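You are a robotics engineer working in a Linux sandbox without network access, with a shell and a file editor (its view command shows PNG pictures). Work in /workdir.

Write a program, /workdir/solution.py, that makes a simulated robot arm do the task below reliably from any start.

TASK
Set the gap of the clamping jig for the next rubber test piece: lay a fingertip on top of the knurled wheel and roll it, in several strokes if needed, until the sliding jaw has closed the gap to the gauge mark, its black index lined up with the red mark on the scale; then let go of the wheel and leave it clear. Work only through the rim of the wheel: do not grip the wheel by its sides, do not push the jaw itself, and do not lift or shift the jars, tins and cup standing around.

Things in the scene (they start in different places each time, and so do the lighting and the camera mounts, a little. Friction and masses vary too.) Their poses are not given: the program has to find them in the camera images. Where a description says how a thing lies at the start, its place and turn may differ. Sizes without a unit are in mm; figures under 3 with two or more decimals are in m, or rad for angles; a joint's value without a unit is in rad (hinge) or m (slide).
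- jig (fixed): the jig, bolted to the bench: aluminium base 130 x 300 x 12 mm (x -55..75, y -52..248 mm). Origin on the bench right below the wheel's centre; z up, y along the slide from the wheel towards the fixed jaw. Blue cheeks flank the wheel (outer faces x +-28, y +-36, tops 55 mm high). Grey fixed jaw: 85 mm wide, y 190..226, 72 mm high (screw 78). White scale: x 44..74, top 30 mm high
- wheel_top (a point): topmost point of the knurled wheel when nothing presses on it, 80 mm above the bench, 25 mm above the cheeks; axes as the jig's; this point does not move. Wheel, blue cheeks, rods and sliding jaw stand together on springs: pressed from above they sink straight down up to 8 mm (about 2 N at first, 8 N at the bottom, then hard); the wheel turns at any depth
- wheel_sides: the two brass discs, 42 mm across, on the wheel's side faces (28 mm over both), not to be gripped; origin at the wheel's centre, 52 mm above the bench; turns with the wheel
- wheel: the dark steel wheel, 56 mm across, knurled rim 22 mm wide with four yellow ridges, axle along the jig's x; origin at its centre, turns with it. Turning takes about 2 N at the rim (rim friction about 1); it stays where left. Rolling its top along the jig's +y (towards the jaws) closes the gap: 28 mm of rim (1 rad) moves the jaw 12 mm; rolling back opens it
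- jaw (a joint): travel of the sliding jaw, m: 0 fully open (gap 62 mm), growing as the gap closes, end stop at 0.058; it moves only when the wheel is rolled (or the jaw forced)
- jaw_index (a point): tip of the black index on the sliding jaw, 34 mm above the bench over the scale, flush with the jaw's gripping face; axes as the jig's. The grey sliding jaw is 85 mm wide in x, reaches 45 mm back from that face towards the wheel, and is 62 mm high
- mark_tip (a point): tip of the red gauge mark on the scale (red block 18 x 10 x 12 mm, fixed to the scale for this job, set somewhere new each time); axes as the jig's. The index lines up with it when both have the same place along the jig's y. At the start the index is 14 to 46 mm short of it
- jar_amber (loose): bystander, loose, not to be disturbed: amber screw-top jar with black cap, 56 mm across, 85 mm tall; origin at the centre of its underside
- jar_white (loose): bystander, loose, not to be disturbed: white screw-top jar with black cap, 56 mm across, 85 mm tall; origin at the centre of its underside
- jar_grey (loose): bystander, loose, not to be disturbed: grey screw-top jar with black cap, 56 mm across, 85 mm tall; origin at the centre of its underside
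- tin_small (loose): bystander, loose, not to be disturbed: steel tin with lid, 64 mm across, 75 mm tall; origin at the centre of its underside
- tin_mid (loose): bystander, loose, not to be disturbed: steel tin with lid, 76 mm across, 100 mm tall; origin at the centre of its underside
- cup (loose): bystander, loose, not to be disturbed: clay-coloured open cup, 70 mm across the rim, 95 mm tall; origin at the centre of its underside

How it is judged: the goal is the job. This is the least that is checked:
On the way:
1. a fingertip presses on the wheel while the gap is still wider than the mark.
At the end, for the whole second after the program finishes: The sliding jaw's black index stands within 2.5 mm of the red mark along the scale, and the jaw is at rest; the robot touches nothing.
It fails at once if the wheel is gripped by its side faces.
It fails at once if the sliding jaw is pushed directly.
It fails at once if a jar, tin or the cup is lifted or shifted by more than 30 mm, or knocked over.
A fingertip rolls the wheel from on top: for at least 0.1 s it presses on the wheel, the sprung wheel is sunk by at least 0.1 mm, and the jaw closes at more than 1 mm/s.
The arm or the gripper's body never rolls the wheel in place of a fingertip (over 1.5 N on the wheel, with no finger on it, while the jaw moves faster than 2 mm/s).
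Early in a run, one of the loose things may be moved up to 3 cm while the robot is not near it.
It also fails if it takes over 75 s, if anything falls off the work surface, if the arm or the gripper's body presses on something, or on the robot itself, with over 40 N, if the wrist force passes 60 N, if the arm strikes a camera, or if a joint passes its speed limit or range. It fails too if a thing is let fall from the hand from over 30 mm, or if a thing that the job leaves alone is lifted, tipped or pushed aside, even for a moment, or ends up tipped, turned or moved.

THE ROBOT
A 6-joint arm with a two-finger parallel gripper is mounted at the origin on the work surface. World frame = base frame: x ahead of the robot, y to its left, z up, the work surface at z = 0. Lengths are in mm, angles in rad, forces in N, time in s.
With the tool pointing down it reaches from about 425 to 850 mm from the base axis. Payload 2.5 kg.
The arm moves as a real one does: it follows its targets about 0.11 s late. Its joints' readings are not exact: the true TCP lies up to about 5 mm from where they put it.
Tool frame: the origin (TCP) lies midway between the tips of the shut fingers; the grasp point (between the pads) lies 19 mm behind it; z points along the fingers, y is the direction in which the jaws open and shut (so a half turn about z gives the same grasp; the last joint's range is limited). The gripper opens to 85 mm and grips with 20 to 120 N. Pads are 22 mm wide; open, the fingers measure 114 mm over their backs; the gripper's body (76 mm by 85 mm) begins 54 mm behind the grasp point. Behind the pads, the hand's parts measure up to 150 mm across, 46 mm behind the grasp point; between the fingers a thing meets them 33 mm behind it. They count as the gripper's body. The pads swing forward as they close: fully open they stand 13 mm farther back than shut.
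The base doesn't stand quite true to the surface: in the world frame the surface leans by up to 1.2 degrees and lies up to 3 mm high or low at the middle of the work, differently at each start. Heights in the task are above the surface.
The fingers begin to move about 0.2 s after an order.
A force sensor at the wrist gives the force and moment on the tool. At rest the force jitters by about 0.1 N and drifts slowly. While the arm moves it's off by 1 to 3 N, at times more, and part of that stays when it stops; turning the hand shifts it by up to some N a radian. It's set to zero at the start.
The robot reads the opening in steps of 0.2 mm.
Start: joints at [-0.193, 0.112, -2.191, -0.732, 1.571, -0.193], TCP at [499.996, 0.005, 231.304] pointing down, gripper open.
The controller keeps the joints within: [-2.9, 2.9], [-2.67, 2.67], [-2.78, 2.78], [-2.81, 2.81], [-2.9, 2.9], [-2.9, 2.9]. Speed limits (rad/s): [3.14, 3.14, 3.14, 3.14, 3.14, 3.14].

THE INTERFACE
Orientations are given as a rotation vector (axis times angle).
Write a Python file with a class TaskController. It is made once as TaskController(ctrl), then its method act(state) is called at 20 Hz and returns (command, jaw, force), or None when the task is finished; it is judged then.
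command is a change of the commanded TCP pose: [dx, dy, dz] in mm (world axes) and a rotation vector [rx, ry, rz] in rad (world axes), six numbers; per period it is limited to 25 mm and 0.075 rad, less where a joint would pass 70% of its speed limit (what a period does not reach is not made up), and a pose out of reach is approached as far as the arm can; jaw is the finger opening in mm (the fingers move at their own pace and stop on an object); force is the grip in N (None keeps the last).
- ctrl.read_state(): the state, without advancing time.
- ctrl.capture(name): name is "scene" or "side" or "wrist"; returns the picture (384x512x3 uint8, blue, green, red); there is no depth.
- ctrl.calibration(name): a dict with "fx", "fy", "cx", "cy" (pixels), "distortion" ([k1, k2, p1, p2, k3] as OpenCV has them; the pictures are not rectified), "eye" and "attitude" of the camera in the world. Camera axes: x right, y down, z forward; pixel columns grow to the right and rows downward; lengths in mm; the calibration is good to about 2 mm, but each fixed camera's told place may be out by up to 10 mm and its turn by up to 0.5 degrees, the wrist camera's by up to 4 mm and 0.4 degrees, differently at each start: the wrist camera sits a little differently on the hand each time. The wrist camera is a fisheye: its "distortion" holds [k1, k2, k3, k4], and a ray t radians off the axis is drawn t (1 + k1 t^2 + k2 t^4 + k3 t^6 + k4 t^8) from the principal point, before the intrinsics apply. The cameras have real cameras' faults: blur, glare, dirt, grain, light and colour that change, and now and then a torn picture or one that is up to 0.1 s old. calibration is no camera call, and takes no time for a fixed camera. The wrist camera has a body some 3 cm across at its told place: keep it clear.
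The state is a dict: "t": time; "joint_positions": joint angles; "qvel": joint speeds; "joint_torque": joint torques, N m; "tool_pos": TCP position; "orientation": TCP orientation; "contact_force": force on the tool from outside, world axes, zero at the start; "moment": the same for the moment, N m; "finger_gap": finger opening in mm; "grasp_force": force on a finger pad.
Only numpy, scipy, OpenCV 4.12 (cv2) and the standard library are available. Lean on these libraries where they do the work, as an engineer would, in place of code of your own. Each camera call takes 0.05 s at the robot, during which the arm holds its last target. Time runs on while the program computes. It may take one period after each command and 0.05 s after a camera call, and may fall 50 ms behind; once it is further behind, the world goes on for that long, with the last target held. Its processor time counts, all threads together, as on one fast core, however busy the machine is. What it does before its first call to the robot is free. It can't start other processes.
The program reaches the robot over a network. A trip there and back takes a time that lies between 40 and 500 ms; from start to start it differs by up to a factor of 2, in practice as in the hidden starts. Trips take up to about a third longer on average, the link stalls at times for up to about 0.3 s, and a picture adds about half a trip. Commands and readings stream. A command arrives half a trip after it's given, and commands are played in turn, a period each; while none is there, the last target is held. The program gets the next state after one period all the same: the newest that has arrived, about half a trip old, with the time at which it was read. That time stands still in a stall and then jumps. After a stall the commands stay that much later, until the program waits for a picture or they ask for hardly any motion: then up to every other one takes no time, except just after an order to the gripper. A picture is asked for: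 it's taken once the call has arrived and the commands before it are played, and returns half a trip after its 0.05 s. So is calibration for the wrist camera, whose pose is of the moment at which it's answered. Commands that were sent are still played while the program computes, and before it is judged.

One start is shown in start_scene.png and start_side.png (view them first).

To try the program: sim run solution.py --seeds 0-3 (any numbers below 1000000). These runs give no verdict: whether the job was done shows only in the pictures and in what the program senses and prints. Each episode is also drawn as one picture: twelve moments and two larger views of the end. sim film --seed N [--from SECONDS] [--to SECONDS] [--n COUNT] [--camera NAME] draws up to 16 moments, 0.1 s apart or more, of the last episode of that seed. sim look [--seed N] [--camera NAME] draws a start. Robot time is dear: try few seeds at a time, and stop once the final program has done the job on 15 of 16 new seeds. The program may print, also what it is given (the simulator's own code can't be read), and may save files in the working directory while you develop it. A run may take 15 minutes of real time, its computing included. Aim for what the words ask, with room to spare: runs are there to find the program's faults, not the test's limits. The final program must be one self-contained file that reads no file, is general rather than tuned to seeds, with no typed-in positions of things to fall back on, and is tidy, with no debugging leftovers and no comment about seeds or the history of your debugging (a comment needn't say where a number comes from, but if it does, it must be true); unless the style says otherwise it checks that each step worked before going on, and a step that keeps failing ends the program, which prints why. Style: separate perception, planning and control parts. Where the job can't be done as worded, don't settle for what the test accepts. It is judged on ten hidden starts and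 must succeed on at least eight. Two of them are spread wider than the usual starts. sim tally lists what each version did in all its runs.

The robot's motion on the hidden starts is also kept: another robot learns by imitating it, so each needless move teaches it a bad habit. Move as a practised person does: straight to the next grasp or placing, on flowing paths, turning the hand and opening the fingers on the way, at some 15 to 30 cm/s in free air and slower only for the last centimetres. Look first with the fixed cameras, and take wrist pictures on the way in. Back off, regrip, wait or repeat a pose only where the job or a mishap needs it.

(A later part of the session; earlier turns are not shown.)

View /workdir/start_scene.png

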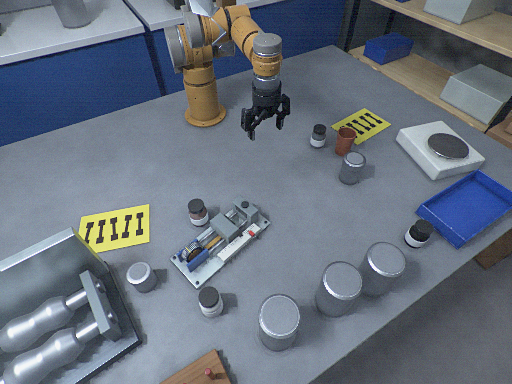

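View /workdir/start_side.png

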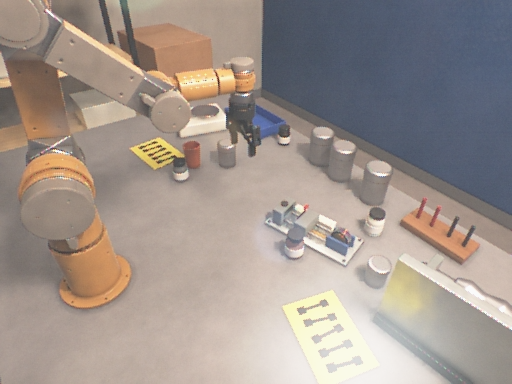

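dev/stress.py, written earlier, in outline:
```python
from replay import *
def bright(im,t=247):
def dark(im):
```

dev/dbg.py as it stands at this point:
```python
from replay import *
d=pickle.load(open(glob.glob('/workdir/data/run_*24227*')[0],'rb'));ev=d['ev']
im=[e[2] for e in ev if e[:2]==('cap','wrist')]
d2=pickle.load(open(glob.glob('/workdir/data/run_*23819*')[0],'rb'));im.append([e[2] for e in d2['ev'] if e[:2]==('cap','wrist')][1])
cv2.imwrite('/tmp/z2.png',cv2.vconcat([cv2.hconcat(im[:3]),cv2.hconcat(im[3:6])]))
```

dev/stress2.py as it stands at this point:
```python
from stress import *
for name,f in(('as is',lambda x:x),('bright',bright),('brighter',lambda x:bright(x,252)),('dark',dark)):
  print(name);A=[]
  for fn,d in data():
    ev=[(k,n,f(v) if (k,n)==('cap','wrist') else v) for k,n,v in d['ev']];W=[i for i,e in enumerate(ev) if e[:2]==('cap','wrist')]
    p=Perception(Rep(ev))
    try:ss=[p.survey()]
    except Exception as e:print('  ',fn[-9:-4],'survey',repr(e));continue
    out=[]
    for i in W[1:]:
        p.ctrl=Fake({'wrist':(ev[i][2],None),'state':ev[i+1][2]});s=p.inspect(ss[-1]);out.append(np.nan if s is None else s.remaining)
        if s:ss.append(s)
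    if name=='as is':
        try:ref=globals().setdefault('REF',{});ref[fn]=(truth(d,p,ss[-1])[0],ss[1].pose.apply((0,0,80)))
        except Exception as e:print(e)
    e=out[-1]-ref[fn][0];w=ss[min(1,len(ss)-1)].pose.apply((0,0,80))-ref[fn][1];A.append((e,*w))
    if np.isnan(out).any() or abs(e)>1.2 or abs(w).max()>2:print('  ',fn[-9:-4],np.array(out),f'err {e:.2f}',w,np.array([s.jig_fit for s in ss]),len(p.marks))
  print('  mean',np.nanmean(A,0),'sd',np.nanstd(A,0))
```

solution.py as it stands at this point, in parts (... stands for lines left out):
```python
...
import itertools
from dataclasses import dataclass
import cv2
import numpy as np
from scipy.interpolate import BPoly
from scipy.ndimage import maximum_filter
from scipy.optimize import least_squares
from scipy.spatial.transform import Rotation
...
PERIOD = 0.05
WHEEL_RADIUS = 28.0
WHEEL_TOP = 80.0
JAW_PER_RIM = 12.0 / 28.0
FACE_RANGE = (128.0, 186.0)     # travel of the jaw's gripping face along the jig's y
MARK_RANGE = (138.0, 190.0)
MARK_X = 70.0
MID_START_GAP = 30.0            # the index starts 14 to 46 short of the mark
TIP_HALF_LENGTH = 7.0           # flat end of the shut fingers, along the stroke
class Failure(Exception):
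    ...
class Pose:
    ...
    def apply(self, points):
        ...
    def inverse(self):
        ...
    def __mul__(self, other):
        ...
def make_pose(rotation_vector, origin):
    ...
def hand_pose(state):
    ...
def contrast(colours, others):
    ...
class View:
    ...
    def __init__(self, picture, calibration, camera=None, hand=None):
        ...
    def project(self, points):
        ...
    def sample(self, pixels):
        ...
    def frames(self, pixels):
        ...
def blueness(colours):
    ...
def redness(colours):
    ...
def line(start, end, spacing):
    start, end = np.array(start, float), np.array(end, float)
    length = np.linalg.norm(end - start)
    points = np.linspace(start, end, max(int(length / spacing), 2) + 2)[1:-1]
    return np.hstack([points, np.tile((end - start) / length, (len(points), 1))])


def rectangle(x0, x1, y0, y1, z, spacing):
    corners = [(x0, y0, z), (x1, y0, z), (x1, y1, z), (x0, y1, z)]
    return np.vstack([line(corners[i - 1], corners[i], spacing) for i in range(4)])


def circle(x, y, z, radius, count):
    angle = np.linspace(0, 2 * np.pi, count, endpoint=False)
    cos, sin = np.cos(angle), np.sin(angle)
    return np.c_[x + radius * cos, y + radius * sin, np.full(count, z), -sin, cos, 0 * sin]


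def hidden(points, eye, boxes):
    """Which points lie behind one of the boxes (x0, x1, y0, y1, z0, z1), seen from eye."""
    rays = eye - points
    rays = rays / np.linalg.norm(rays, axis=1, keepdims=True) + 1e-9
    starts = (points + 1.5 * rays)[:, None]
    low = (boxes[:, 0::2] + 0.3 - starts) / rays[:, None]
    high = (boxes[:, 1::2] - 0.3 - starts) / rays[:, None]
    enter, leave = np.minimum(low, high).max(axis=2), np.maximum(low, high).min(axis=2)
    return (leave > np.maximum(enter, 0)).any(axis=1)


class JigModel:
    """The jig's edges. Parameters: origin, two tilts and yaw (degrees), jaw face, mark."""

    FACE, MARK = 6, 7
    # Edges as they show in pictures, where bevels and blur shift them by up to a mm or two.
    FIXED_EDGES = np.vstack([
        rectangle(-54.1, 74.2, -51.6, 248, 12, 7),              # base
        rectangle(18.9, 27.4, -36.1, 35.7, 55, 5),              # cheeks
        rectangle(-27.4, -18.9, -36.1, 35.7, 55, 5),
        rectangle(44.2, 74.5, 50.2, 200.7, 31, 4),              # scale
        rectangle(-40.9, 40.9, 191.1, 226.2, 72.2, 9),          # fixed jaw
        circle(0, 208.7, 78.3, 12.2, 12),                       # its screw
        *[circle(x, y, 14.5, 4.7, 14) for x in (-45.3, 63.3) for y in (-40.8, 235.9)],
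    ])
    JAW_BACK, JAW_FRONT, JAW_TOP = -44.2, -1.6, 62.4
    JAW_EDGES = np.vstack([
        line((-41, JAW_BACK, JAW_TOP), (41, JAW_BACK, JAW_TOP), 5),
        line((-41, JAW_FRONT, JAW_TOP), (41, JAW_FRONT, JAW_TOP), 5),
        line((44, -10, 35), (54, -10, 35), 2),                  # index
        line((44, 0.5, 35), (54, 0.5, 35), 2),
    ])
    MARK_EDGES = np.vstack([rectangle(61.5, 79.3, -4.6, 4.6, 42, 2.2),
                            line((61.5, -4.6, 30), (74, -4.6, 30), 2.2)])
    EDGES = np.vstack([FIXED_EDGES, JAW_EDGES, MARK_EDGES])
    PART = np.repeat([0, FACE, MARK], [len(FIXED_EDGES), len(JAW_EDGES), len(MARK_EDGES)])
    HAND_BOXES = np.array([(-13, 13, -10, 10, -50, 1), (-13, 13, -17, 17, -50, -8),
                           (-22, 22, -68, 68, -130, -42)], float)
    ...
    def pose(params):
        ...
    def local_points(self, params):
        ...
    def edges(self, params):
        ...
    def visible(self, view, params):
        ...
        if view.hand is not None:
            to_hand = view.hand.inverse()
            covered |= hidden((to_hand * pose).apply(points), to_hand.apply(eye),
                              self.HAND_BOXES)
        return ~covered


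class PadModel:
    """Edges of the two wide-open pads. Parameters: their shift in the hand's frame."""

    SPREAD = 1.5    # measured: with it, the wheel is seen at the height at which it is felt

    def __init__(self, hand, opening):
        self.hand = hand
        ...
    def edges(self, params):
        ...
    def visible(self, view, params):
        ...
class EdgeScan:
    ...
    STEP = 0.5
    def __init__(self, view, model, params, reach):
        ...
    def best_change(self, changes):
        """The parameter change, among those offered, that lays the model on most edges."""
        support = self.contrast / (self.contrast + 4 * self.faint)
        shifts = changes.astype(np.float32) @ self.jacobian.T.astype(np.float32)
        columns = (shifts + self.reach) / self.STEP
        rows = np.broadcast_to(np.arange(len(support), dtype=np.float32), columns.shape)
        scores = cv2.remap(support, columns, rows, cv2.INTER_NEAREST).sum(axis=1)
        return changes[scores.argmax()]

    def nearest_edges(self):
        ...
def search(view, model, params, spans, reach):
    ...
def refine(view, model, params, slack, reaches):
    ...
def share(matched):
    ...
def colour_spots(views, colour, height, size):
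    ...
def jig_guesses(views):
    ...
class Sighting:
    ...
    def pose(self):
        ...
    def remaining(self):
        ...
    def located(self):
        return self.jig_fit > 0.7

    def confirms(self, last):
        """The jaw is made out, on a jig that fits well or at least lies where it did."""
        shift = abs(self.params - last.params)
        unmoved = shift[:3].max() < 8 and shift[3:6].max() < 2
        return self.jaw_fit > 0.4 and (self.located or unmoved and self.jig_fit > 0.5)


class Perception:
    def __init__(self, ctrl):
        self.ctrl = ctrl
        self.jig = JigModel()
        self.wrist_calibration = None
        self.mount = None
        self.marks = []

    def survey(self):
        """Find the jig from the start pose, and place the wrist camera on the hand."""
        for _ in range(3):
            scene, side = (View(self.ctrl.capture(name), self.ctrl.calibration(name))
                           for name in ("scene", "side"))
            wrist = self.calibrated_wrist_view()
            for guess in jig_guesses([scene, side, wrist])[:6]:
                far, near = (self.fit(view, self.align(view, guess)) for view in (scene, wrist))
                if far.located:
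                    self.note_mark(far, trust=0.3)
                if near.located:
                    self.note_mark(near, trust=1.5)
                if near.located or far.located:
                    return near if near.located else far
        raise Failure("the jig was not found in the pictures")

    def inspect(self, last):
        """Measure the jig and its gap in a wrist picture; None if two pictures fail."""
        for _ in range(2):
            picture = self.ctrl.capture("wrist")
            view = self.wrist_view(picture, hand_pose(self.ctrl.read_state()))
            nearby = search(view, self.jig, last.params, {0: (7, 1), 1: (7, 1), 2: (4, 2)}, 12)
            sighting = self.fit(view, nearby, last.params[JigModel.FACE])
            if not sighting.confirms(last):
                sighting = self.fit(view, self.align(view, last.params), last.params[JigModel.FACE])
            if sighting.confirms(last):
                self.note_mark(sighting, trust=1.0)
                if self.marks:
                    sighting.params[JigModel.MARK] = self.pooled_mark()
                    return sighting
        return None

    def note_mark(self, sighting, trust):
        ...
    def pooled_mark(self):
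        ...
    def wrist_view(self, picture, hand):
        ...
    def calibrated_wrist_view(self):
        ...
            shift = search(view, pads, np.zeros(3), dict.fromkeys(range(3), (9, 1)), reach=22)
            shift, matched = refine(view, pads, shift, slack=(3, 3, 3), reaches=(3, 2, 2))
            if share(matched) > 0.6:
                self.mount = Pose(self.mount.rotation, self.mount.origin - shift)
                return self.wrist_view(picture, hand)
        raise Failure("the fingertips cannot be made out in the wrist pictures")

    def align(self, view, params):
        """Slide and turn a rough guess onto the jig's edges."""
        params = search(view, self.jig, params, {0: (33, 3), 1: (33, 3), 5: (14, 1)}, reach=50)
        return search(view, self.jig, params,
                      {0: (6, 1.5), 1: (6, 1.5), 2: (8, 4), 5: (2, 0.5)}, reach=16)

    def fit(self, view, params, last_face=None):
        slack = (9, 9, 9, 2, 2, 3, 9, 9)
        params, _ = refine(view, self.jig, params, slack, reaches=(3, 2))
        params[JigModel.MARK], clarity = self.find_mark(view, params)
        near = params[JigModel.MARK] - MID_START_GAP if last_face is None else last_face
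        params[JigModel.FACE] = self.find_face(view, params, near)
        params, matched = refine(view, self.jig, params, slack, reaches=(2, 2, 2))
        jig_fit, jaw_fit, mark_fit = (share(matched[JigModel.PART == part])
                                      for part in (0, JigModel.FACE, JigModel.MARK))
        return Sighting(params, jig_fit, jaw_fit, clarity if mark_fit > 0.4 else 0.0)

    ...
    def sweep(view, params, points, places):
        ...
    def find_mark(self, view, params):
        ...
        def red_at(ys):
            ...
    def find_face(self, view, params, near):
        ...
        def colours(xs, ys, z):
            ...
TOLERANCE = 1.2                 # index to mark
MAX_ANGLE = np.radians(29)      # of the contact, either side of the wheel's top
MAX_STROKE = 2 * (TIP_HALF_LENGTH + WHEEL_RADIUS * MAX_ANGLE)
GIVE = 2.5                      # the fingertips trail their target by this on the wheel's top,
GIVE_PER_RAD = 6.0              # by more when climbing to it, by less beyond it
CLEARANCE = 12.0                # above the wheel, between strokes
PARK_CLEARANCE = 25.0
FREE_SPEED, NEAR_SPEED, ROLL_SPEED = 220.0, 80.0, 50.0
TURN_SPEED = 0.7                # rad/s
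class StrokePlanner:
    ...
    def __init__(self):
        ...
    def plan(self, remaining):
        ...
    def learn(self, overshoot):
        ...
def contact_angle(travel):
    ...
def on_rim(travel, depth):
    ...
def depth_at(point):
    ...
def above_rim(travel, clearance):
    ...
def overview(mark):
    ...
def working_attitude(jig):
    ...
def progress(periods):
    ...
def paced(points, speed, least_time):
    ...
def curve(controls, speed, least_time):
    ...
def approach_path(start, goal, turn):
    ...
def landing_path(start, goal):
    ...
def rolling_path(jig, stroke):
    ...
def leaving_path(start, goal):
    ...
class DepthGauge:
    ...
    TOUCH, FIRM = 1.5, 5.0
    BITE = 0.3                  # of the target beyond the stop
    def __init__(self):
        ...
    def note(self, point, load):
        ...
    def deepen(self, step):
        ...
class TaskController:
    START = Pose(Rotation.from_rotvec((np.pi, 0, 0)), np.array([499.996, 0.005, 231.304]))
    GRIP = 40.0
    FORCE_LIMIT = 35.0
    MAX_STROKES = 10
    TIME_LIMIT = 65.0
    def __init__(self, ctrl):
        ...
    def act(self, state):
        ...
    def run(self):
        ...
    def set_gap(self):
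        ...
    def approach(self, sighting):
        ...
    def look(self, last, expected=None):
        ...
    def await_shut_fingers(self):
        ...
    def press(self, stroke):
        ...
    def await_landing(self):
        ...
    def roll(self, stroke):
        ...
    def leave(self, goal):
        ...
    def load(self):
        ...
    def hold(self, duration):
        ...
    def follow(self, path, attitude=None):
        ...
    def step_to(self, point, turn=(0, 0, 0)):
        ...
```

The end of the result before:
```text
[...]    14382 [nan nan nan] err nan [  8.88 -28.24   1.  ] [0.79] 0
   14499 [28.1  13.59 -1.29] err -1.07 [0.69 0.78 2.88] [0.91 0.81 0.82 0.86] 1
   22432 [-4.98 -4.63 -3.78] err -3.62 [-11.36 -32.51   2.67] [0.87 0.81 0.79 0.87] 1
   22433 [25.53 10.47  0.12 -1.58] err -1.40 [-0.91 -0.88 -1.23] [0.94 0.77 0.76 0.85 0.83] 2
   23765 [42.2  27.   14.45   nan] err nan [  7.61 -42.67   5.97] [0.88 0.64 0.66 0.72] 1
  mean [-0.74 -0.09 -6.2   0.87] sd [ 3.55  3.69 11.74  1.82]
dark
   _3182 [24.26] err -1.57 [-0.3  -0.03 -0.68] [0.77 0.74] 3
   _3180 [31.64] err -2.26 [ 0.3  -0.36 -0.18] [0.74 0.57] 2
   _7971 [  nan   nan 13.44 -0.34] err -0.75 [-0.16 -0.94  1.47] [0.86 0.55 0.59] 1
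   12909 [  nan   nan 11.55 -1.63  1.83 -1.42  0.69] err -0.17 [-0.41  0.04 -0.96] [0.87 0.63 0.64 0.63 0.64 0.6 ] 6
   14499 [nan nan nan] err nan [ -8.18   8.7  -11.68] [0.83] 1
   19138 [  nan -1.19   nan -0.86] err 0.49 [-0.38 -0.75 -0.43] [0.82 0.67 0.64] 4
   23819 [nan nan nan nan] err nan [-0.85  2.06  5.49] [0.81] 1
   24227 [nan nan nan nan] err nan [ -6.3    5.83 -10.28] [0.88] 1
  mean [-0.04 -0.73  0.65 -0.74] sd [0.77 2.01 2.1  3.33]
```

```bash
cd /workdir/dev; cat > dbg.py <<'E'
from stress import *
out=[]
for fn,d in data():
    if fn[-9:-4] in('_6428','_7842','14382','_3182'):
        im=[e[2] for e in d['ev'] if e[:2]==('cap','wrist')];out.append(cv2.hconcat([bright(im[0])[:256],bright(im[1])[:256],dark(im[1])[:256]]))
cv2.imwrite('/tmp/z.png',cv2.vconcat(out))
for fn,d in data():
    ev=d['ev'];print(fn[-9:-4],[(int(np.median(e[2][64:256,96:416]))) for e in ev if e[0]=='cap'][:4],end='; ')
E
python3 dbg.py
```

View /tmp/z.png

```text
_3182 [126, 104, 129, 137]; _3180 [126, 121, 178, 172]; _3178 [133, 145, 69, 68]; _6428 [128, 181, 78, 76]; _6426 [130, 66, 199, 178]; _6429 [113, 140, 139, 141]; _6427 [137, 84, 206, 177]; _7971 [137, 118, 178, 184]; _7842 [148, 111, 174, 177]; 12911 [129, 110, 202, 167]; 12912 [129, 95, 198, 204]; 12910 [126, 97, 80, 77]; 12909 [116, 132, 204, 187]; 14382 [117, 94, 176, 184]; 14499 [107, 102, 205, 197]; 19138 [113, 126, 177, 193]; 22436 [111, 93, 77, 77]; 22435 [126, 108, 75, 84]; 22432 [115, 155, 77, 73]; 22433 [182, 80, 101, 97]; 23714 [103, 80, 74, 79]; 23819 [107, 117, 247, 249]; 24227 [125, 96, 251, 247]; 23765 [122, 121, 70, 70];
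```

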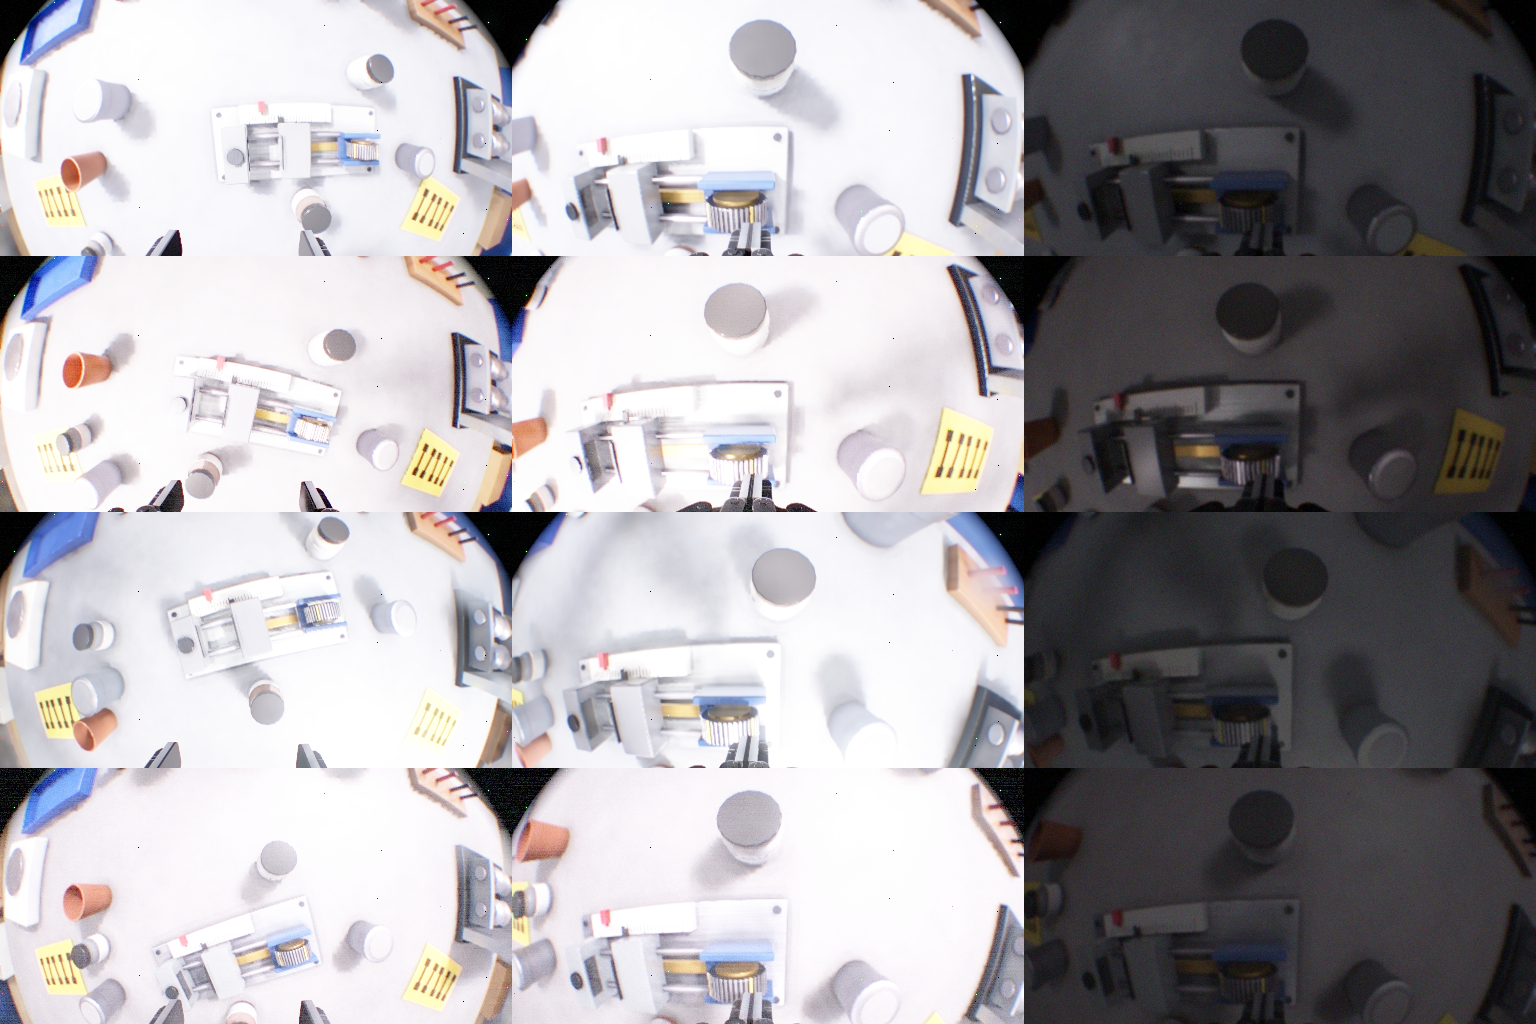

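```bash
cd /workdir; python3 - <<'E'
s=open('solution.py').read()
def rep(a,b):
    global s
    assert s.count(a)==1,a
    s=s.replace(a,b)
def between(a,b,new):
    global s
    i=s.index(a);j=s.index(b,i) if b else len(s);s=s[:i]+new+s[j:]
rep("class PadModel:",'''class FrameModel(JigModel):
    """Only the jig's fixed edges, for use while the jaw's place is not yet known."""

    def visible(self, view, params):
        return super().visible(view, params) & (self.PART == 0)


class PadModel:''')
rep("        self.jig = JigModel()\n","        self.jig, self.frame = JigModel(), FrameModel()\n")
s=s.replace("search(view, self.jig,","search(view, self.frame,").replace("refine(view, self.jig, params, slack, reaches=(3, 2))","refine(view, self.frame, params, slack, reaches=(3, 2))")
rep("self.contrast + 4 * self.faint","self.contrast + 0.08 + 2 * self.faint")
rep("    HAND_BOXES =","    LENGTHWISE = (PART == 0) & (EDGES[:, 4] ** 2 > 0.99)\n    CROSSWISE = (PART == 0) & ~LENGTHWISE\n    HAND_BOXES =")
between("        jig_fit, jaw_fit, mark_fit = (","        return Sighting(params, jig","""        jig_fit = min(share(matched[JigModel.LENGTHWISE]), share(matched[JigModel.CROSSWISE]))
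        jaw_fit, mark_fit = (share(matched[JigModel.PART == part])
                             for part in (JigModel.FACE, JigModel.MARK))
""")
rep("""                far, near = (self.fit(view, self.align(view, guess)) for view in (scene, wrist))
                if far.located:
                    self.note_mark(far, trust=0.3)
""","""                far = self.fit(scene, self.align(scene, guess))
                if far.located:
                    self.note_mark(far, trust=0.3)
                    near = self.fit(wrist, self.align(wrist, far.params, shift=21, turn=3))
                else:
                    near = self.fit(wrist, self.align(wrist, guess))
""")
between("    def align(","    def fit(",'''    def align(self, view, params, shift=33, turn=14):
        """Slide and turn a rough guess onto the jig's edges."""
        params = search(view, self.frame, params,
                        {0: (shift, 3), 1: (shift, 3), 5: (turn, 1)}, reach=50)
        return self.nudge(view, params)

    def nudge(self, view, params):
        return search(view, self.frame, params,
                      {0: (7.5, 1.5), 1: (7.5, 1.5), 2: (9, 3), 5: (2, 0.5)}, reach=18)

''')
between("            nearby = search(","            if sighting.confirms(last):\n                self.note",'''            face = last.params[JigModel.FACE]
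            sighting = self.fit(view, self.nudge(view, last.params), face)
            if not sighting.confirms(last):
                sighting = self.fit(view, self.align(view, last.params, shift=21, turn=3), face)
''')
rep("jig_fit > 0.7","jig_fit > 0.65")
rep("self.jig_fit > 0.5)","self.jig_fit > 0.45)")
open('solution.py','w').write(s)
E
cd dev; OMP_NUM_THREADS=1 python3 stress2.py & OMP_NUM_THREADS=1 python3 stress.py | cut -c1-75 > /tmp/o; wait; cat /tmp/o
```

```text
as is
   _3182 [24.42] err -1.39 [0. 0. 0.] [0.88 0.89] 1
   _3180 [31.41] err -2.49 [0. 0. 0.] [0.91 0.85] 1
  mean [-0.06  0.    0.    0.  ] sd [0.72 0.   0.   0.  ]
bright
   _3182 [23.5] err -2.31 [-0.49 -0.52 -0.37] [0.89 0.81] 3
   _3180 [31.78] err -2.12 [ 0.04 -0.08  0.52] [0.85 0.9 ] 2
   _3178 [36.64] err 1.76 [ 0.13 -0.    1.62] [0.93 0.85] 1
   _6426 [33.96 14.36 -0.65] err -1.51 [-0.39 -0.29 -0.55] [0.84 0.76 0.81 0.8 ] 3
   14499 [28.47 13.86 -0.89] err -0.67 [0.68 0.75 2.64] [0.9  0.77 0.71 0.76] 3
   22436 [15.18  0.15] err -1.14 [ 0.37 -7.75  1.79] [0.82 0.81 0.75] 4
  mean [-0.43 -0.11 -0.46  0.48] sd [0.86 0.3  1.56 0.8 ]
brighter
   _3182 [23.3] err -2.51 [-0.55 -0.64 -0.51] [0.89 0.8 ] 2
   _3180 [nan] err nan [-2.2  -0.78 -0.39] [0.87] 2
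   _3178 [nan] err nan [ 0.54 -4.65 -0.02] [0.92] 1
   _6429 [42.49 30.63 13.6  -1.36] err -1.49 [-0.61 -0.45  0.21] [0.82 0.68 0.74 0.75 0.74] 1
   _7971 [42.31   nan   nan   nan] err nan [-0.06  0.05  1.19] [0.88 0.92] 2
   _7842 [24.8  10.57  0.46 -0.73 -1.2 ] err -1.55 [ 2.36 -7.76  2.3 ] [0.78 0.82 0.79 0.77 0.75 0.82] 4
   14382 [nan nan nan] err nan [-1.13 -2.44 -2.63] [0.92] 0
   14499 [28.03 13.81 -1.12] err -0.90 [0.58 0.85 2.57] [0.73 0.76 0.74 0.82] 1
   22436 [14.66 -2.21] err -3.50 [ 0.68 -8.51  2.78] [0.81 0.8  0.65] 3
   22432 [24.8   9.34 -3.73] err -3.63 [-0.21 -0.12  1.65] [0.95 0.71 0.75 0.73] 1
   22433 [25.55 10.95 -0.02 -2.06] err -1.87 [-0.75 -0.79 -0.89] [0.94 0.69 0.72 0.85 0.76] 2
  mean [-0.95 -0.16 -1.15  0.44] sd [1.17 0.8  2.36 1.24]
dark
   _3182 [24.18] err -1.63 [-0.3  -0.04 -0.72] [0.7  0.73] 3
   _3180 [31.21] err -2.70 [ 0.2  -0.4  -0.23] [0.74 0.52] 2
   _6428 [22.33 11.33  1.32] err 1.35 [-0.03  0.06  0.28] [0.81 0.69 0.74 0.66] 4
   _7971 [41.36   nan 13.83 -0.33] err -0.78 [-0.1  -0.06  0.53] [0.79 0.47 0.54 0.55] 1
   _7842 [28.23 12.84  0.24   nan  0.84] err 0.48 [0.07 0.35 0.42] [0.68 0.65 0.7  0.72 0.67] 6
   12909 [  nan 26.97 11.74 -1.73  1.92 -1.45  0.83] err -0.04 [ 0.06  0.05 -0.31] [0.68 0.57 0.59 0.63 0.6  0.62 0.57] 8
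   19138 [  nan -1.05  1.47 -0.6 ] err 0.74 [-0.26 -0.47 -0.06] [0.78 0.6  0.68 0.63] 5
   23819 [nan nan nan nan] err nan [-0.69  2.26  5.2 ] [0.78] 1
   24227 [nan nan nan nan] err nan [ -6.55   5.93 -10.55] [0.86] 1
  mean [-0.04 -0.32  0.4  -0.22] sd [0.85 1.33 1.25 2.43]
_3182 jig [0.83 0.75 0.88 0.58 0.85] false 0.33 jaw [0.88 0.7  0.69] mark [
_3180 jig [0.84 0.85 0.91 0.85 0.9 ] false 0.50 jaw [0.88 0.62 0.79] mark [
_3178 jig [0.76 0.8  0.81 0.86 0.84] false 0.47 jaw [0.74 0.62 0.9 ] mark [
_6428 jig [0.81 0.81 0.87 0.86 0.89] false 0.34 jaw [0.67 0.79 0.4 ] mark [
_6426 jig [0.8  0.73 0.88 0.81 0.88] false 0.44 jaw [0.69 0.74 0.7 ] mark [
_6429 jig [0.8  0.83 0.84 0.89 0.92] false 0.49 jaw [0.76 0.88 0.46] mark [
_6427 jig [0.83 0.74 0.84 0.82 0.82] false 0.39 jaw [0.85 0.97 0.46] mark [
_7971 jig [0.8  0.75 0.88 0.83 0.93] false 0.35 jaw [0.76 0.62 0.33] mark [
_7842 jig [0.8  0.65 0.86 0.87 0.87] false 0.37 jaw [0.85 0.68 0.44] mark [
12911 jig [0.82 0.75 0.94 0.82 0.91] false 0.49 jaw [0.64 1.   0.55] mark [
12912 jig [0.77 0.81 0.88 0.84 0.9 ] false 0.27 jaw [0.88 0.85 0.47] mark [
12910 jig [0.83 0.68 0.93 0.83 0.85] false 0.35 jaw [0.83 0.68 0.35] mark [
12909 jig [0.84 0.68 0.89 0.85 0.85] false 0.49 jaw [0.5  0.75 0.37] mark [
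14382 jig [0.63 0.79 0.9  0.85 0.84] false 0.35 jaw [0.88 0.68 0.4 ] mark [
14499 jig [0.82 0.82 0.94 0.82 0.86] false 0.42 jaw [0.9  0.93 0.39] mark [
19138 jig [0.85 0.66 0.95 0.85 0.82] false 0.39 jaw [0.68 0.82 0.56] mark [
22436 jig [0.88 0.73 0.93 0.86 0.84] false 0.42 jaw [0.98 0.65 0.88] mark [
22435 jig [0.85 0.77 0.92 0.85 0.91] false 0.50 jaw [0.79 0.82 0.45] mark [
22432 jig [0.86 0.75 0.87 0.85 0.89] false 0.51 jaw [0.88 0.95 0.4 ] mark [
22433 jig [0.82 0.77 0.91 0.89 0.89] false 0.39 jaw [0.74 0.9  0.35] mark [
23714 jig [0.77 0.67 0.92 0.88 0.88] false 0.38 jaw [0.83 1.   0.46] mark [
23819 jig [0.78 0.84 0.87 0.76 0.87] false 0.57 jaw [0.86 0.61 0.66] mark [
24227 jig [0.88 0.86 0.88 0.74 0.79] false 0.49 jaw [0.77 0.83 0.85] mark [
23765 jig [0.79 0.73 0.93 0.87 0.94] false 0.41 jaw [0.88 0.93 0.38] mark [
```

```bash
cd /workdir; cp solution.py /tmp/v3.py; python3 - <<'E'
s=open('solution.py').read()
def rep(a,b):
    global s
    assert s.count(a)==1,a
    s=s.replace(a,b)
rep("""def rectangle(x0, x1, y0, y1, z, spacing):
    corners = [(x0, y0, z), (x1, y0, z), (x1, y1, z), (x0, y1, z)]
    return np.vstack([line(corners[i - 1], corners[i], spacing) for i in range(4)])
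""","""def rectangle(x0, x1, y0, y1, z, x_spacing, y_spacing):
    return np.vstack([line((x0, y, z), (x1, y, z), x_spacing) for y in (y0, y1)]
                     + [line((x, y0, z), (x, y1, z), y_spacing) for x in (x0, x1)])
""")
rep("248, 12, 7),              # base","248, 12, 8, 7),           # base")
rep("rectangle(18.9, 27.4, -36.1, 35.7, 55, 5),                  # cheeks","rectangle(18.9, 27.4, -36.1, 35.7, 55, 1, 5),               # cheeks")
rep("rectangle(-27.4, -18.9, -36.1, 35.7, 55, 5)","rectangle(-27.4, -18.9, -36.1, 35.7, 55, 1, 5)")
rep("200.7, 31, 4),              # scale","200.7, 31, 3, 4),           # scale")
rep("72.2, 9),          # fixed jaw","72.2, 6, 9),       # fixed jaw")
rep("78.3, 12.2, 12)","78.3, 12.2, 16)")
rep("42, 2.2),\n                            line","42, 2.2, 2.2),\n                            line")
rep("""        return changes[scores.argmax()]
""","""        return changes[(scores - 0.15 * np.linalg.norm(shifts, axis=1) ** 2 / self.reach ** 2).argmax()]
""")
open('solution.py','w').write(s)
E
cd dev; OMP_NUM_THREADS=1 python3 stress2.py > /tmp/o1 & sleep 2; sed -i 's/scores - 0.15 \*/scores - 0.0 */' ../solution.py; OMP_NUM_THREADS=1 python3 stress2.py >/tmp/o2; wait; cat /tmp/o1; echo ======; cat /tmp/o2
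```

```text
as is
   _3182 [24.42] err -1.39 [0. 0. 0.] [0.88 0.89] 1
   _3180 [31.41] err -2.49 [0. 0. 0.] [0.91 0.85] 1
  mean [-0.06  0.    0.    0.  ] sd [0.72 0.   0.   0.  ]
bright
   _3182 [23.5] err -2.31 [-0.49 -0.52 -0.37] [0.89 0.81] 3
   _3180 [31.78] err -2.12 [ 0.04 -0.08  0.52] [0.85 0.9 ] 2
   _3178 [36.64] err 1.76 [ 0.13 -0.    1.62] [0.93 0.85] 1
   _6426 [33.96 14.36 -0.65] err -1.51 [-0.39 -0.29 -0.55] [0.84 0.76 0.81 0.8 ] 3
   14499 [28.47 13.86 -0.89] err -0.67 [0.68 0.75 2.64] [0.9  0.77 0.71 0.76] 3
   22436 [15.18  0.15] err -1.14 [ 0.37 -7.75  1.79] [0.82 0.81 0.75] 4
  mean [-0.43 -0.11 -0.46  0.48] sd [0.86 0.3  1.56 0.8 ]
brighter
   _3182 [23.3] err -2.51 [-0.55 -0.64 -0.51] [0.89 0.8 ] 2
   _3180 [nan] err nan [-2.2  -0.78 -0.39] [0.87] 2
   _3178 [nan] err nan [ 0.54 -4.65 -0.02] [0.92] 1
   _6429 [42.49 30.63 13.6  -1.36] err -1.49 [-0.61 -0.45  0.21] [0.82 0.68 0.74 0.75 0.74] 1
   _7971 [42.31   nan   nan   nan] err nan [-0.06  0.05  1.19] [0.88 0.92] 2
   _7842 [24.8  10.57  0.46 -0.73 -1.2 ] err -1.55 [ 2.36 -7.76  2.3 ] [0.78 0.82 0.79 0.77 0.75 0.82] 4
   14382 [nan nan nan] err nan [-1.13 -2.44 -2.63] [0.92] 0
   14499 [28.03 13.81 -1.12] err -0.90 [0.58 0.85 2.57] [0.73 0.76 0.74 0.82] 1
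   22436 [14.66 -2.21] err -3.50 [ 0.68 -8.51  2.78] [0.81 0.8  0.65] 3
   22432 [24.8   9.34 -3.73] err -3.63 [-0.21 -0.12  1.65] [0.95 0.71 0.75 0.73] 1
   22433 [25.55 10.95 -0.02 -2.06] err -1.87 [-0.75 -0.79 -0.89] [0.94 0.69 0.72 0.85 0.76] 2
  mean [-0.95 -0.16 -1.15  0.44] sd [1.17 0.8  2.36 1.24]
dark
   _3182 [24.18] err -1.63 [-0.3  -0.04 -0.72] [0.7  0.73] 3
   _3180 [31.21] err -2.70 [ 0.2  -0.4  -0.23] [0.74 0.52] 2
   _6428 [22.33 11.33  1.32] err 1.35 [-0.03  0.06  0.28] [0.81 0.69 0.74 0.66] 4
   _7971 [41.36   nan 13.83 -0.33] err -0.78 [-0.1  -0.06  0.53] [0.79 0.47 0.54 0.55] 1
   _7842 [28.23 12.84  0.24   nan  0.84] err 0.48 [0.07 0.35 0.42] [0.68 0.65 0.7  0.72 0.67] 6
   12909 [  nan 26.97 11.74 -1.73  1.92 -1.45  0.83] err -0.04 [ 0.06  0.05 -0.31] [0.68 0.57 0.59 0.63 0.6  0.62 0.57] 8
   19138 [  nan -1.05  1.47 -0.6 ] err 0.74 [-0.26 -0.47 -0.06] [0.78 0.6  0.68 0.63] 5
   23819 [nan nan nan nan] err nan [-0.69  2.26  5.2 ] [0.78] 1
   24227 [nan nan nan nan] err nan [ -6.55   5.93 -10.55] [0.86] 1
  mean [-0.04 -0.32  0.4  -0.22] sd [0.85 1.33 1.25 2.43]
======
as is
   _3182 [24.42] err -1.39 [0. 0. 0.] [0.88 0.89] 1
   _3180 [31.41] err -2.49 [0. 0. 0.] [0.91 0.85] 1
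  mean [-0.06  0.    0.    0.  ] sd [0.72 0.   0.   0.  ]
bright
   _3182 [23.5] err -2.31 [-0.49 -0.52 -0.37] [0.89 0.81] 3
   _3180 [31.78] err -2.12 [ 0.04 -0.08  0.52] [0.85 0.9 ] 2
   _3178 [36.64] err 1.76 [ 0.13 -0.    1.62] [0.93 0.85] 1
   _6426 [33.96 14.36 -0.65] err -1.51 [-0.39 -0.29 -0.55] [0.84 0.76 0.81 0.8 ] 3
   14499 [28.47 13.86 -0.89] err -0.67 [0.68 0.75 2.64] [0.9  0.77 0.71 0.76] 3
   22436 [15.18  0.15] err -1.14 [ 0.37 -7.75  1.79] [0.82 0.81 0.75] 4
  mean [-0.43 -0.11 -0.46  0.48] sd [0.86 0.3  1.56 0.8 ]
brighter
   _3182 [23.3] err -2.51 [-0.55 -0.64 -0.51] [0.89 0.8 ] 2
   _3180 [nan] err nan [-2.2  -0.78 -0.39] [0.87] 2
   _3178 [nan] err nan [ 0.54 -4.65 -0.02] [0.92] 1
   _6429 [42.49 30.63 13.6  -1.36] err -1.49 [-0.61 -0.45  0.21] [0.82 0.68 0.74 0.75 0.74] 1
   _7971 [42.31   nan   nan   nan] err nan [-0.06  0.05  1.19] [0.88 0.92] 2
   _7842 [24.8  10.57  0.46 -0.73 -1.2 ] err -1.55 [ 2.36 -7.76  2.3 ] [0.78 0.82 0.79 0.77 0.75 0.82] 4
   14382 [nan nan nan] err nan [-1.13 -2.44 -2.63] [0.92] 0
   14499 [28.03 13.81 -1.12] err -0.90 [0.58 0.85 2.57] [0.73 0.76 0.74 0.82] 1
   22436 [14.66 -2.21] err -3.50 [ 0.68 -8.51  2.78] [0.81 0.8  0.65] 3
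   22432 [24.8   9.34 -3.73] err -3.63 [-0.21 -0.12  1.65] [0.95 0.71 0.75 0.73] 1
   22433 [25.55 10.95 -0.02 -2.06] err -1.87 [-0.75 -0.79 -0.89] [0.94 0.69 0.72 0.85 0.76] 2
  mean [-0.95 -0.16 -1.15  0.44] sd [1.17 0.8  2.36 1.24]
dark
   _3182 [24.18] err -1.63 [-0.3  -0.04 -0.72] [0.7  0.73] 3
   _3180 [31.21] err -2.70 [ 0.2  -0.4  -0.23] [0.74 0.52] 2
   _6428 [22.33 11.33  1.32] err 1.35 [-0.03  0.06  0.28] [0.81 0.69 0.74 0.66] 4
   _7971 [41.36   nan 13.83 -0.33] err -0.78 [-0.1  -0.06  0.53] [0.79 0.47 0.54 0.55] 1
   _7842 [28.23 12.84  0.24   nan  0.84] err 0.48 [0.07 0.35 0.42] [0.68 0.65 0.7  0.72 0.67] 6
   12909 [  nan 26.97 11.74 -1.73  1.92 -1.45  0.83] err -0.04 [ 0.06  0.05 -0.31] [0.68 0.57 0.59 0.63 0.6  0.62 0.57] 8
   19138 [  nan -1.05  1.47 -0.6 ] err 0.74 [-0.26 -0.47 -0.06] [0.78 0.6  0.68 0.63] 5
   23819 [nan nan nan nan] err nan [-0.69  2.26  5.2 ] [0.78] 1
   24227 [nan nan nan nan] err nan [ -6.55   5.93 -10.55] [0.86] 1
  mean [-0.04 -0.32  0.4  -0.22] sd [0.85 1.33 1.25 2.43]
Traceback (most recent call last):
  File "<stdin>", line 14, in <module>
  File "<stdin>", line 4, in rep
AssertionError: rectangle(18.9, 27.4, -36.1, 35.7, 55, 5),                  # cheeks
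```

```bash
cd /workdir; python3 - <<'E'
s=open('solution.py').read()
def rep(a,b):
    global s
    assert s.count(a)==1,a
    s=s.replace(a,b)
def between(a,b,new):
    global s
    i=s.index(a);j=s.index(b,i) if b else len(s);s=s[:i]+new+s[j:]
between("def rectangle(","def circle(","""def rectangle(x0, x1, y0, y1, z, x_spacing, y_spacing):
    return np.vstack([line((x0, y, z), (x1, y, z), x_spacing) for y in (y0, y1)]
                     + [line((x, y0, z), (x, y1, z), y_spacing) for x in (x0, x1)])


""")
between("        rectangle(-54.1","        *[circle","""        rectangle(-54.1, 74.2, -51.6, 248, 12, 8, 7),           # base
        rectangle(18.9, 27.4, -36.1, 35.7, 55, 1, 5),           # cheeks
        rectangle(-27.4, -18.9, -36.1, 35.7, 55, 1, 5),
        rectangle(44.2, 74.5, 50.2, 200.7, 31, 3, 4),           # scale
        rectangle(-40.9, 40.9, 191.1, 226.2, 72.2, 6, 9),       # fixed jaw
        circle(0, 208.7, 78.3, 12.2, 16),                       # its screw
""")
rep("42, 2.2),\n                            line","42, 2.2, 2.2),\n                            line")
rep("""        return changes[scores.argmax()]
""","""        return changes[(scores - 0.15 * (shifts ** 2).sum(axis=1) / self.reach ** 2).argmax()]
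""")
open('solution.py','w').write(s)
E
cd dev; OMP_NUM_THREADS=1 python3 stress2.py > /tmp/o1 & sleep 2; sed -i 's/scores - 0.15 \*/scores - 0.0 */' /workdir/solution.py; cd /workdir/dev; OMP_NUM_THREADS=1 python3 stress2.py >/tmp/o2; wait; cat /tmp/o1; echo ======; cat /tmp/o2
```

```text
as is
   _3182 [24.36] err -1.43 [0. 0. 0.] [0.87 0.9 ] 1
   _3180 [31.54] err -2.39 [0. 0. 0.] [0.9  0.86] 1
   23819 [40.25 25.71 12.81  0.07] err -1.24 [0. 0. 0.] [0.86 0.81 0.8  0.83 0.85] 1
   24227 [35.98 35.09 35.59 35.77] err 1.21 [0. 0. 0.] [0.9  0.74 0.7  0.77 0.77] 1
  mean [0.02 0.   0.   0.  ] sd [0.78 0.   0.   0.  ]
bright
   _3182 [23.55] err -2.23 [-0.46 -0.29 -0.22] [0.89 0.81] 3
   _3180 [31.82] err -2.11 [ 0.09 -0.02  0.51] [0.86 0.92] 2
   _3178 [36.26] err 1.36 [-0.26 -0.1   0.92] [0.94 0.88] 1
   14499 [28.11 13.17 -1.01] err -0.82 [0.46 0.56 2.07] [0.9  0.81 0.71 0.78] 3
   22433 [25.7  11.33  1.02 -1.93] err -1.68 [-0.7  -0.45 -1.16] [0.93 0.78 0.8  0.81 0.72] 5
  mean [-0.4  -0.2  -0.07  0.3 ] sd [0.85 0.27 0.29 0.72]
brighter
   _3182 [23.37] err -2.41 [-0.55 -0.35 -0.34] [0.88 0.81] 2
   _3180 [nan] err nan [-2.25 -0.7  -0.41] [0.87] 2
   _3178 [28.99] err -5.91 [  5.17 -11.25   3.42] [0.92 0.85] 1
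   _6426 [34.5  14.33 -0.45] err -1.32 [-0.75  0.03 -0.89] [0.8  0.74 0.73 0.77] 2
   _7971 [42.12   nan   nan   nan] err nan [-0.29 -0.1   0.54] [0.89 0.91] 2
   12911 [27.5  12.28 -1.43] err 0.19 [0.29 0.74 2.12] [0.89 0.78 0.76 0.82] 2
   14382 [nan nan nan] err nan [-1.35 -2.06 -2.81] [0.93] 0
   14499 [27.72 12.64 -1.48] err -1.29 [0.24 0.67 1.84] [0.73 0.78 0.73 0.81] 1
   22436 [14.88 -2.2 ] err -3.44 [ 0.66 -8.2   2.85] [0.82 0.74 0.65] 2
   22433 [24.54  8.54  0.3  -4.18] err -3.93 [-1.2  -0.21 -2.2 ] [0.94 0.8  0.73 0.77 0.71] 2
   23819 [40.36 25.69 12.55  0.02] err -1.29 [-0.09  0.15 -0.17] [0.87 0.75 0.79 0.82 0.83] 6
  mean [-1.03 -0.17 -0.94  0.27] sd [1.63 1.26 2.74 1.4 ]
dark
   _3182 [24.46] err -1.32 [-0.23  0.15 -0.47] [0.71 0.71] 3
   _3180 [nan] err nan [-7.74 11.09 -5.77] [0.85] 1
   _7971 [  nan   nan 13.6   0.29] err -0.06 [-0.13 -1.04  1.23] [0.79 0.51 0.52] 1
   12909 [nan nan nan nan nan nan nan] err nan [-12.01  -1.6   -7.74] [0.87] 1
   14499 [nan nan nan] err nan [-5.89  6.42 -8.2 ] [0.83] 1
   19138 [  nan   nan  1.6  -0.74] err 0.66 [-0.68  0.46 -0.1 ] [0.69 0.57 0.63] 4
   23819 [nan nan nan nan] err nan [-1.59  3.63  4.67] [0.83] 1
   24227 [nan nan nan nan] err nan [-6.33  5.2  -9.93] [0.86] 1
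  mean [ 0.25 -1.45  1.02 -1.11] sd [0.53 3.11 2.77 3.27]
======
as is
   _3182 [24.36] err -1.43 [0. 0. 0.] [0.87 0.9 ] 1
   _3180 [31.56] err -2.39 [0. 0. 0.] [0.9  0.86] 1
   23819 [40.25 25.71 12.81  0.07] err -1.24 [0. 0. 0.] [0.86 0.81 0.8  0.83 0.85] 1
  mean [0.01 0.   0.   0.  ] sd [0.77 0.   0.   0.  ]
bright
   _3182 [23.55] err -2.23 [-0.46 -0.29 -0.22] [0.89 0.81] 3
   _3180 [31.82] err -2.13 [ 0.09 -0.02  0.51] [0.86 0.92] 2
   _3178 [36.12] err 1.23 [-0.22 -0.11  0.88] [0.94 0.87] 1
   14499 [28.11 13.17 -1.01] err -0.82 [0.46 0.56 2.07] [0.9  0.81 0.71 0.78] 3
   22433 [25.7  11.33  1.02 -1.93] err -1.68 [-0.7  -0.45 -1.16] [0.93 0.78 0.8  0.81 0.72] 5
  mean [-0.41 -0.2  -0.07  0.28] sd [0.83 0.26 0.29 0.71]
brighter
   _3182 [23.37] err -2.41 [-0.55 -0.35 -0.34] [0.88 0.81] 2
   _3180 [nan] err nan [-2.25 -0.7  -0.4 ] [0.87] 2
   _3178 [28.99] err -5.91 [  5.17 -11.25   3.42] [0.92 0.85] 1
   _6426 [34.5  14.33 -0.45] err -1.32 [-0.75  0.03 -0.89] [0.8  0.74 0.73 0.77] 2
   _7971 [42.12   nan   nan   nan] err nan [-0.29 -0.1   0.54] [0.89 0.91] 2
   _7842 [24.55  9.99 -2.08 -1.98 -1.89] err -2.31 [ 2.28 -7.6   2.53] [0.79 0.81 0.78 0.8  0.79 0.81] 6
   12911 [27.5  12.28 -1.43] err 0.19 [0.29 0.74 2.12] [0.89 0.78 0.76 0.82] 2
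   14499 [27.59 12.67 -1.45] err -1.26 [0.38 0.59 2.08] [0.73 0.79 0.73 0.83] 1
   22436 [14.88 -2.2 ] err -3.44 [ 0.66 -8.2   2.85] [0.82 0.74 0.65] 2
   22432 [24.82  9.26 -3.61] err -3.49 [-0.3  -0.07  1.36] [0.92 0.72 0.73 0.76] 1
   22433 [24.54  8.54  0.3  -4.18] err -3.93 [-1.2  -0.21 -2.2 ] [0.94 0.8  0.73 0.77 0.71] 2
   23819 [40.36 25.69 12.55  0.02] err -1.29 [-0.09  0.15 -0.17] [0.87 0.75 0.79 0.82 0.83] 6
  mean [-1.23 -0.02 -1.18  0.48] sd [1.67 1.33 3.04 1.32]
dark
   _3182 [24.46] err -1.32 [-0.23  0.15 -0.47] [0.71 0.71] 3
   _3180 [nan] err nan [-7.74 11.08 -5.77] [0.85] 1
   _7971 [  nan   nan 13.6   0.29] err -0.06 [-0.13 -1.04  1.23] [0.79 0.51 0.52] 1
   12909 [nan nan nan nan nan nan nan] err nan [-12.01  -1.6   -7.74] [0.87] 1
   14499 [nan nan nan] err nan [-5.89  6.42 -8.2 ] [0.83] 1
   19138 [  nan   nan  1.6  -0.74] err 0.66 [-0.68  0.46 -0.1 ] [0.69 0.57 0.63] 4
   23819 [nan nan nan nan] err nan [-1.59  3.63  4.67] [0.83] 1
   24227 [nan nan nan nan] err nan [ -6.39   5.23 -10.34] [0.86] 1
  mean [ 0.25 -1.45  1.02 -1.13] sd [0.53 3.12 2.77 3.31]
```

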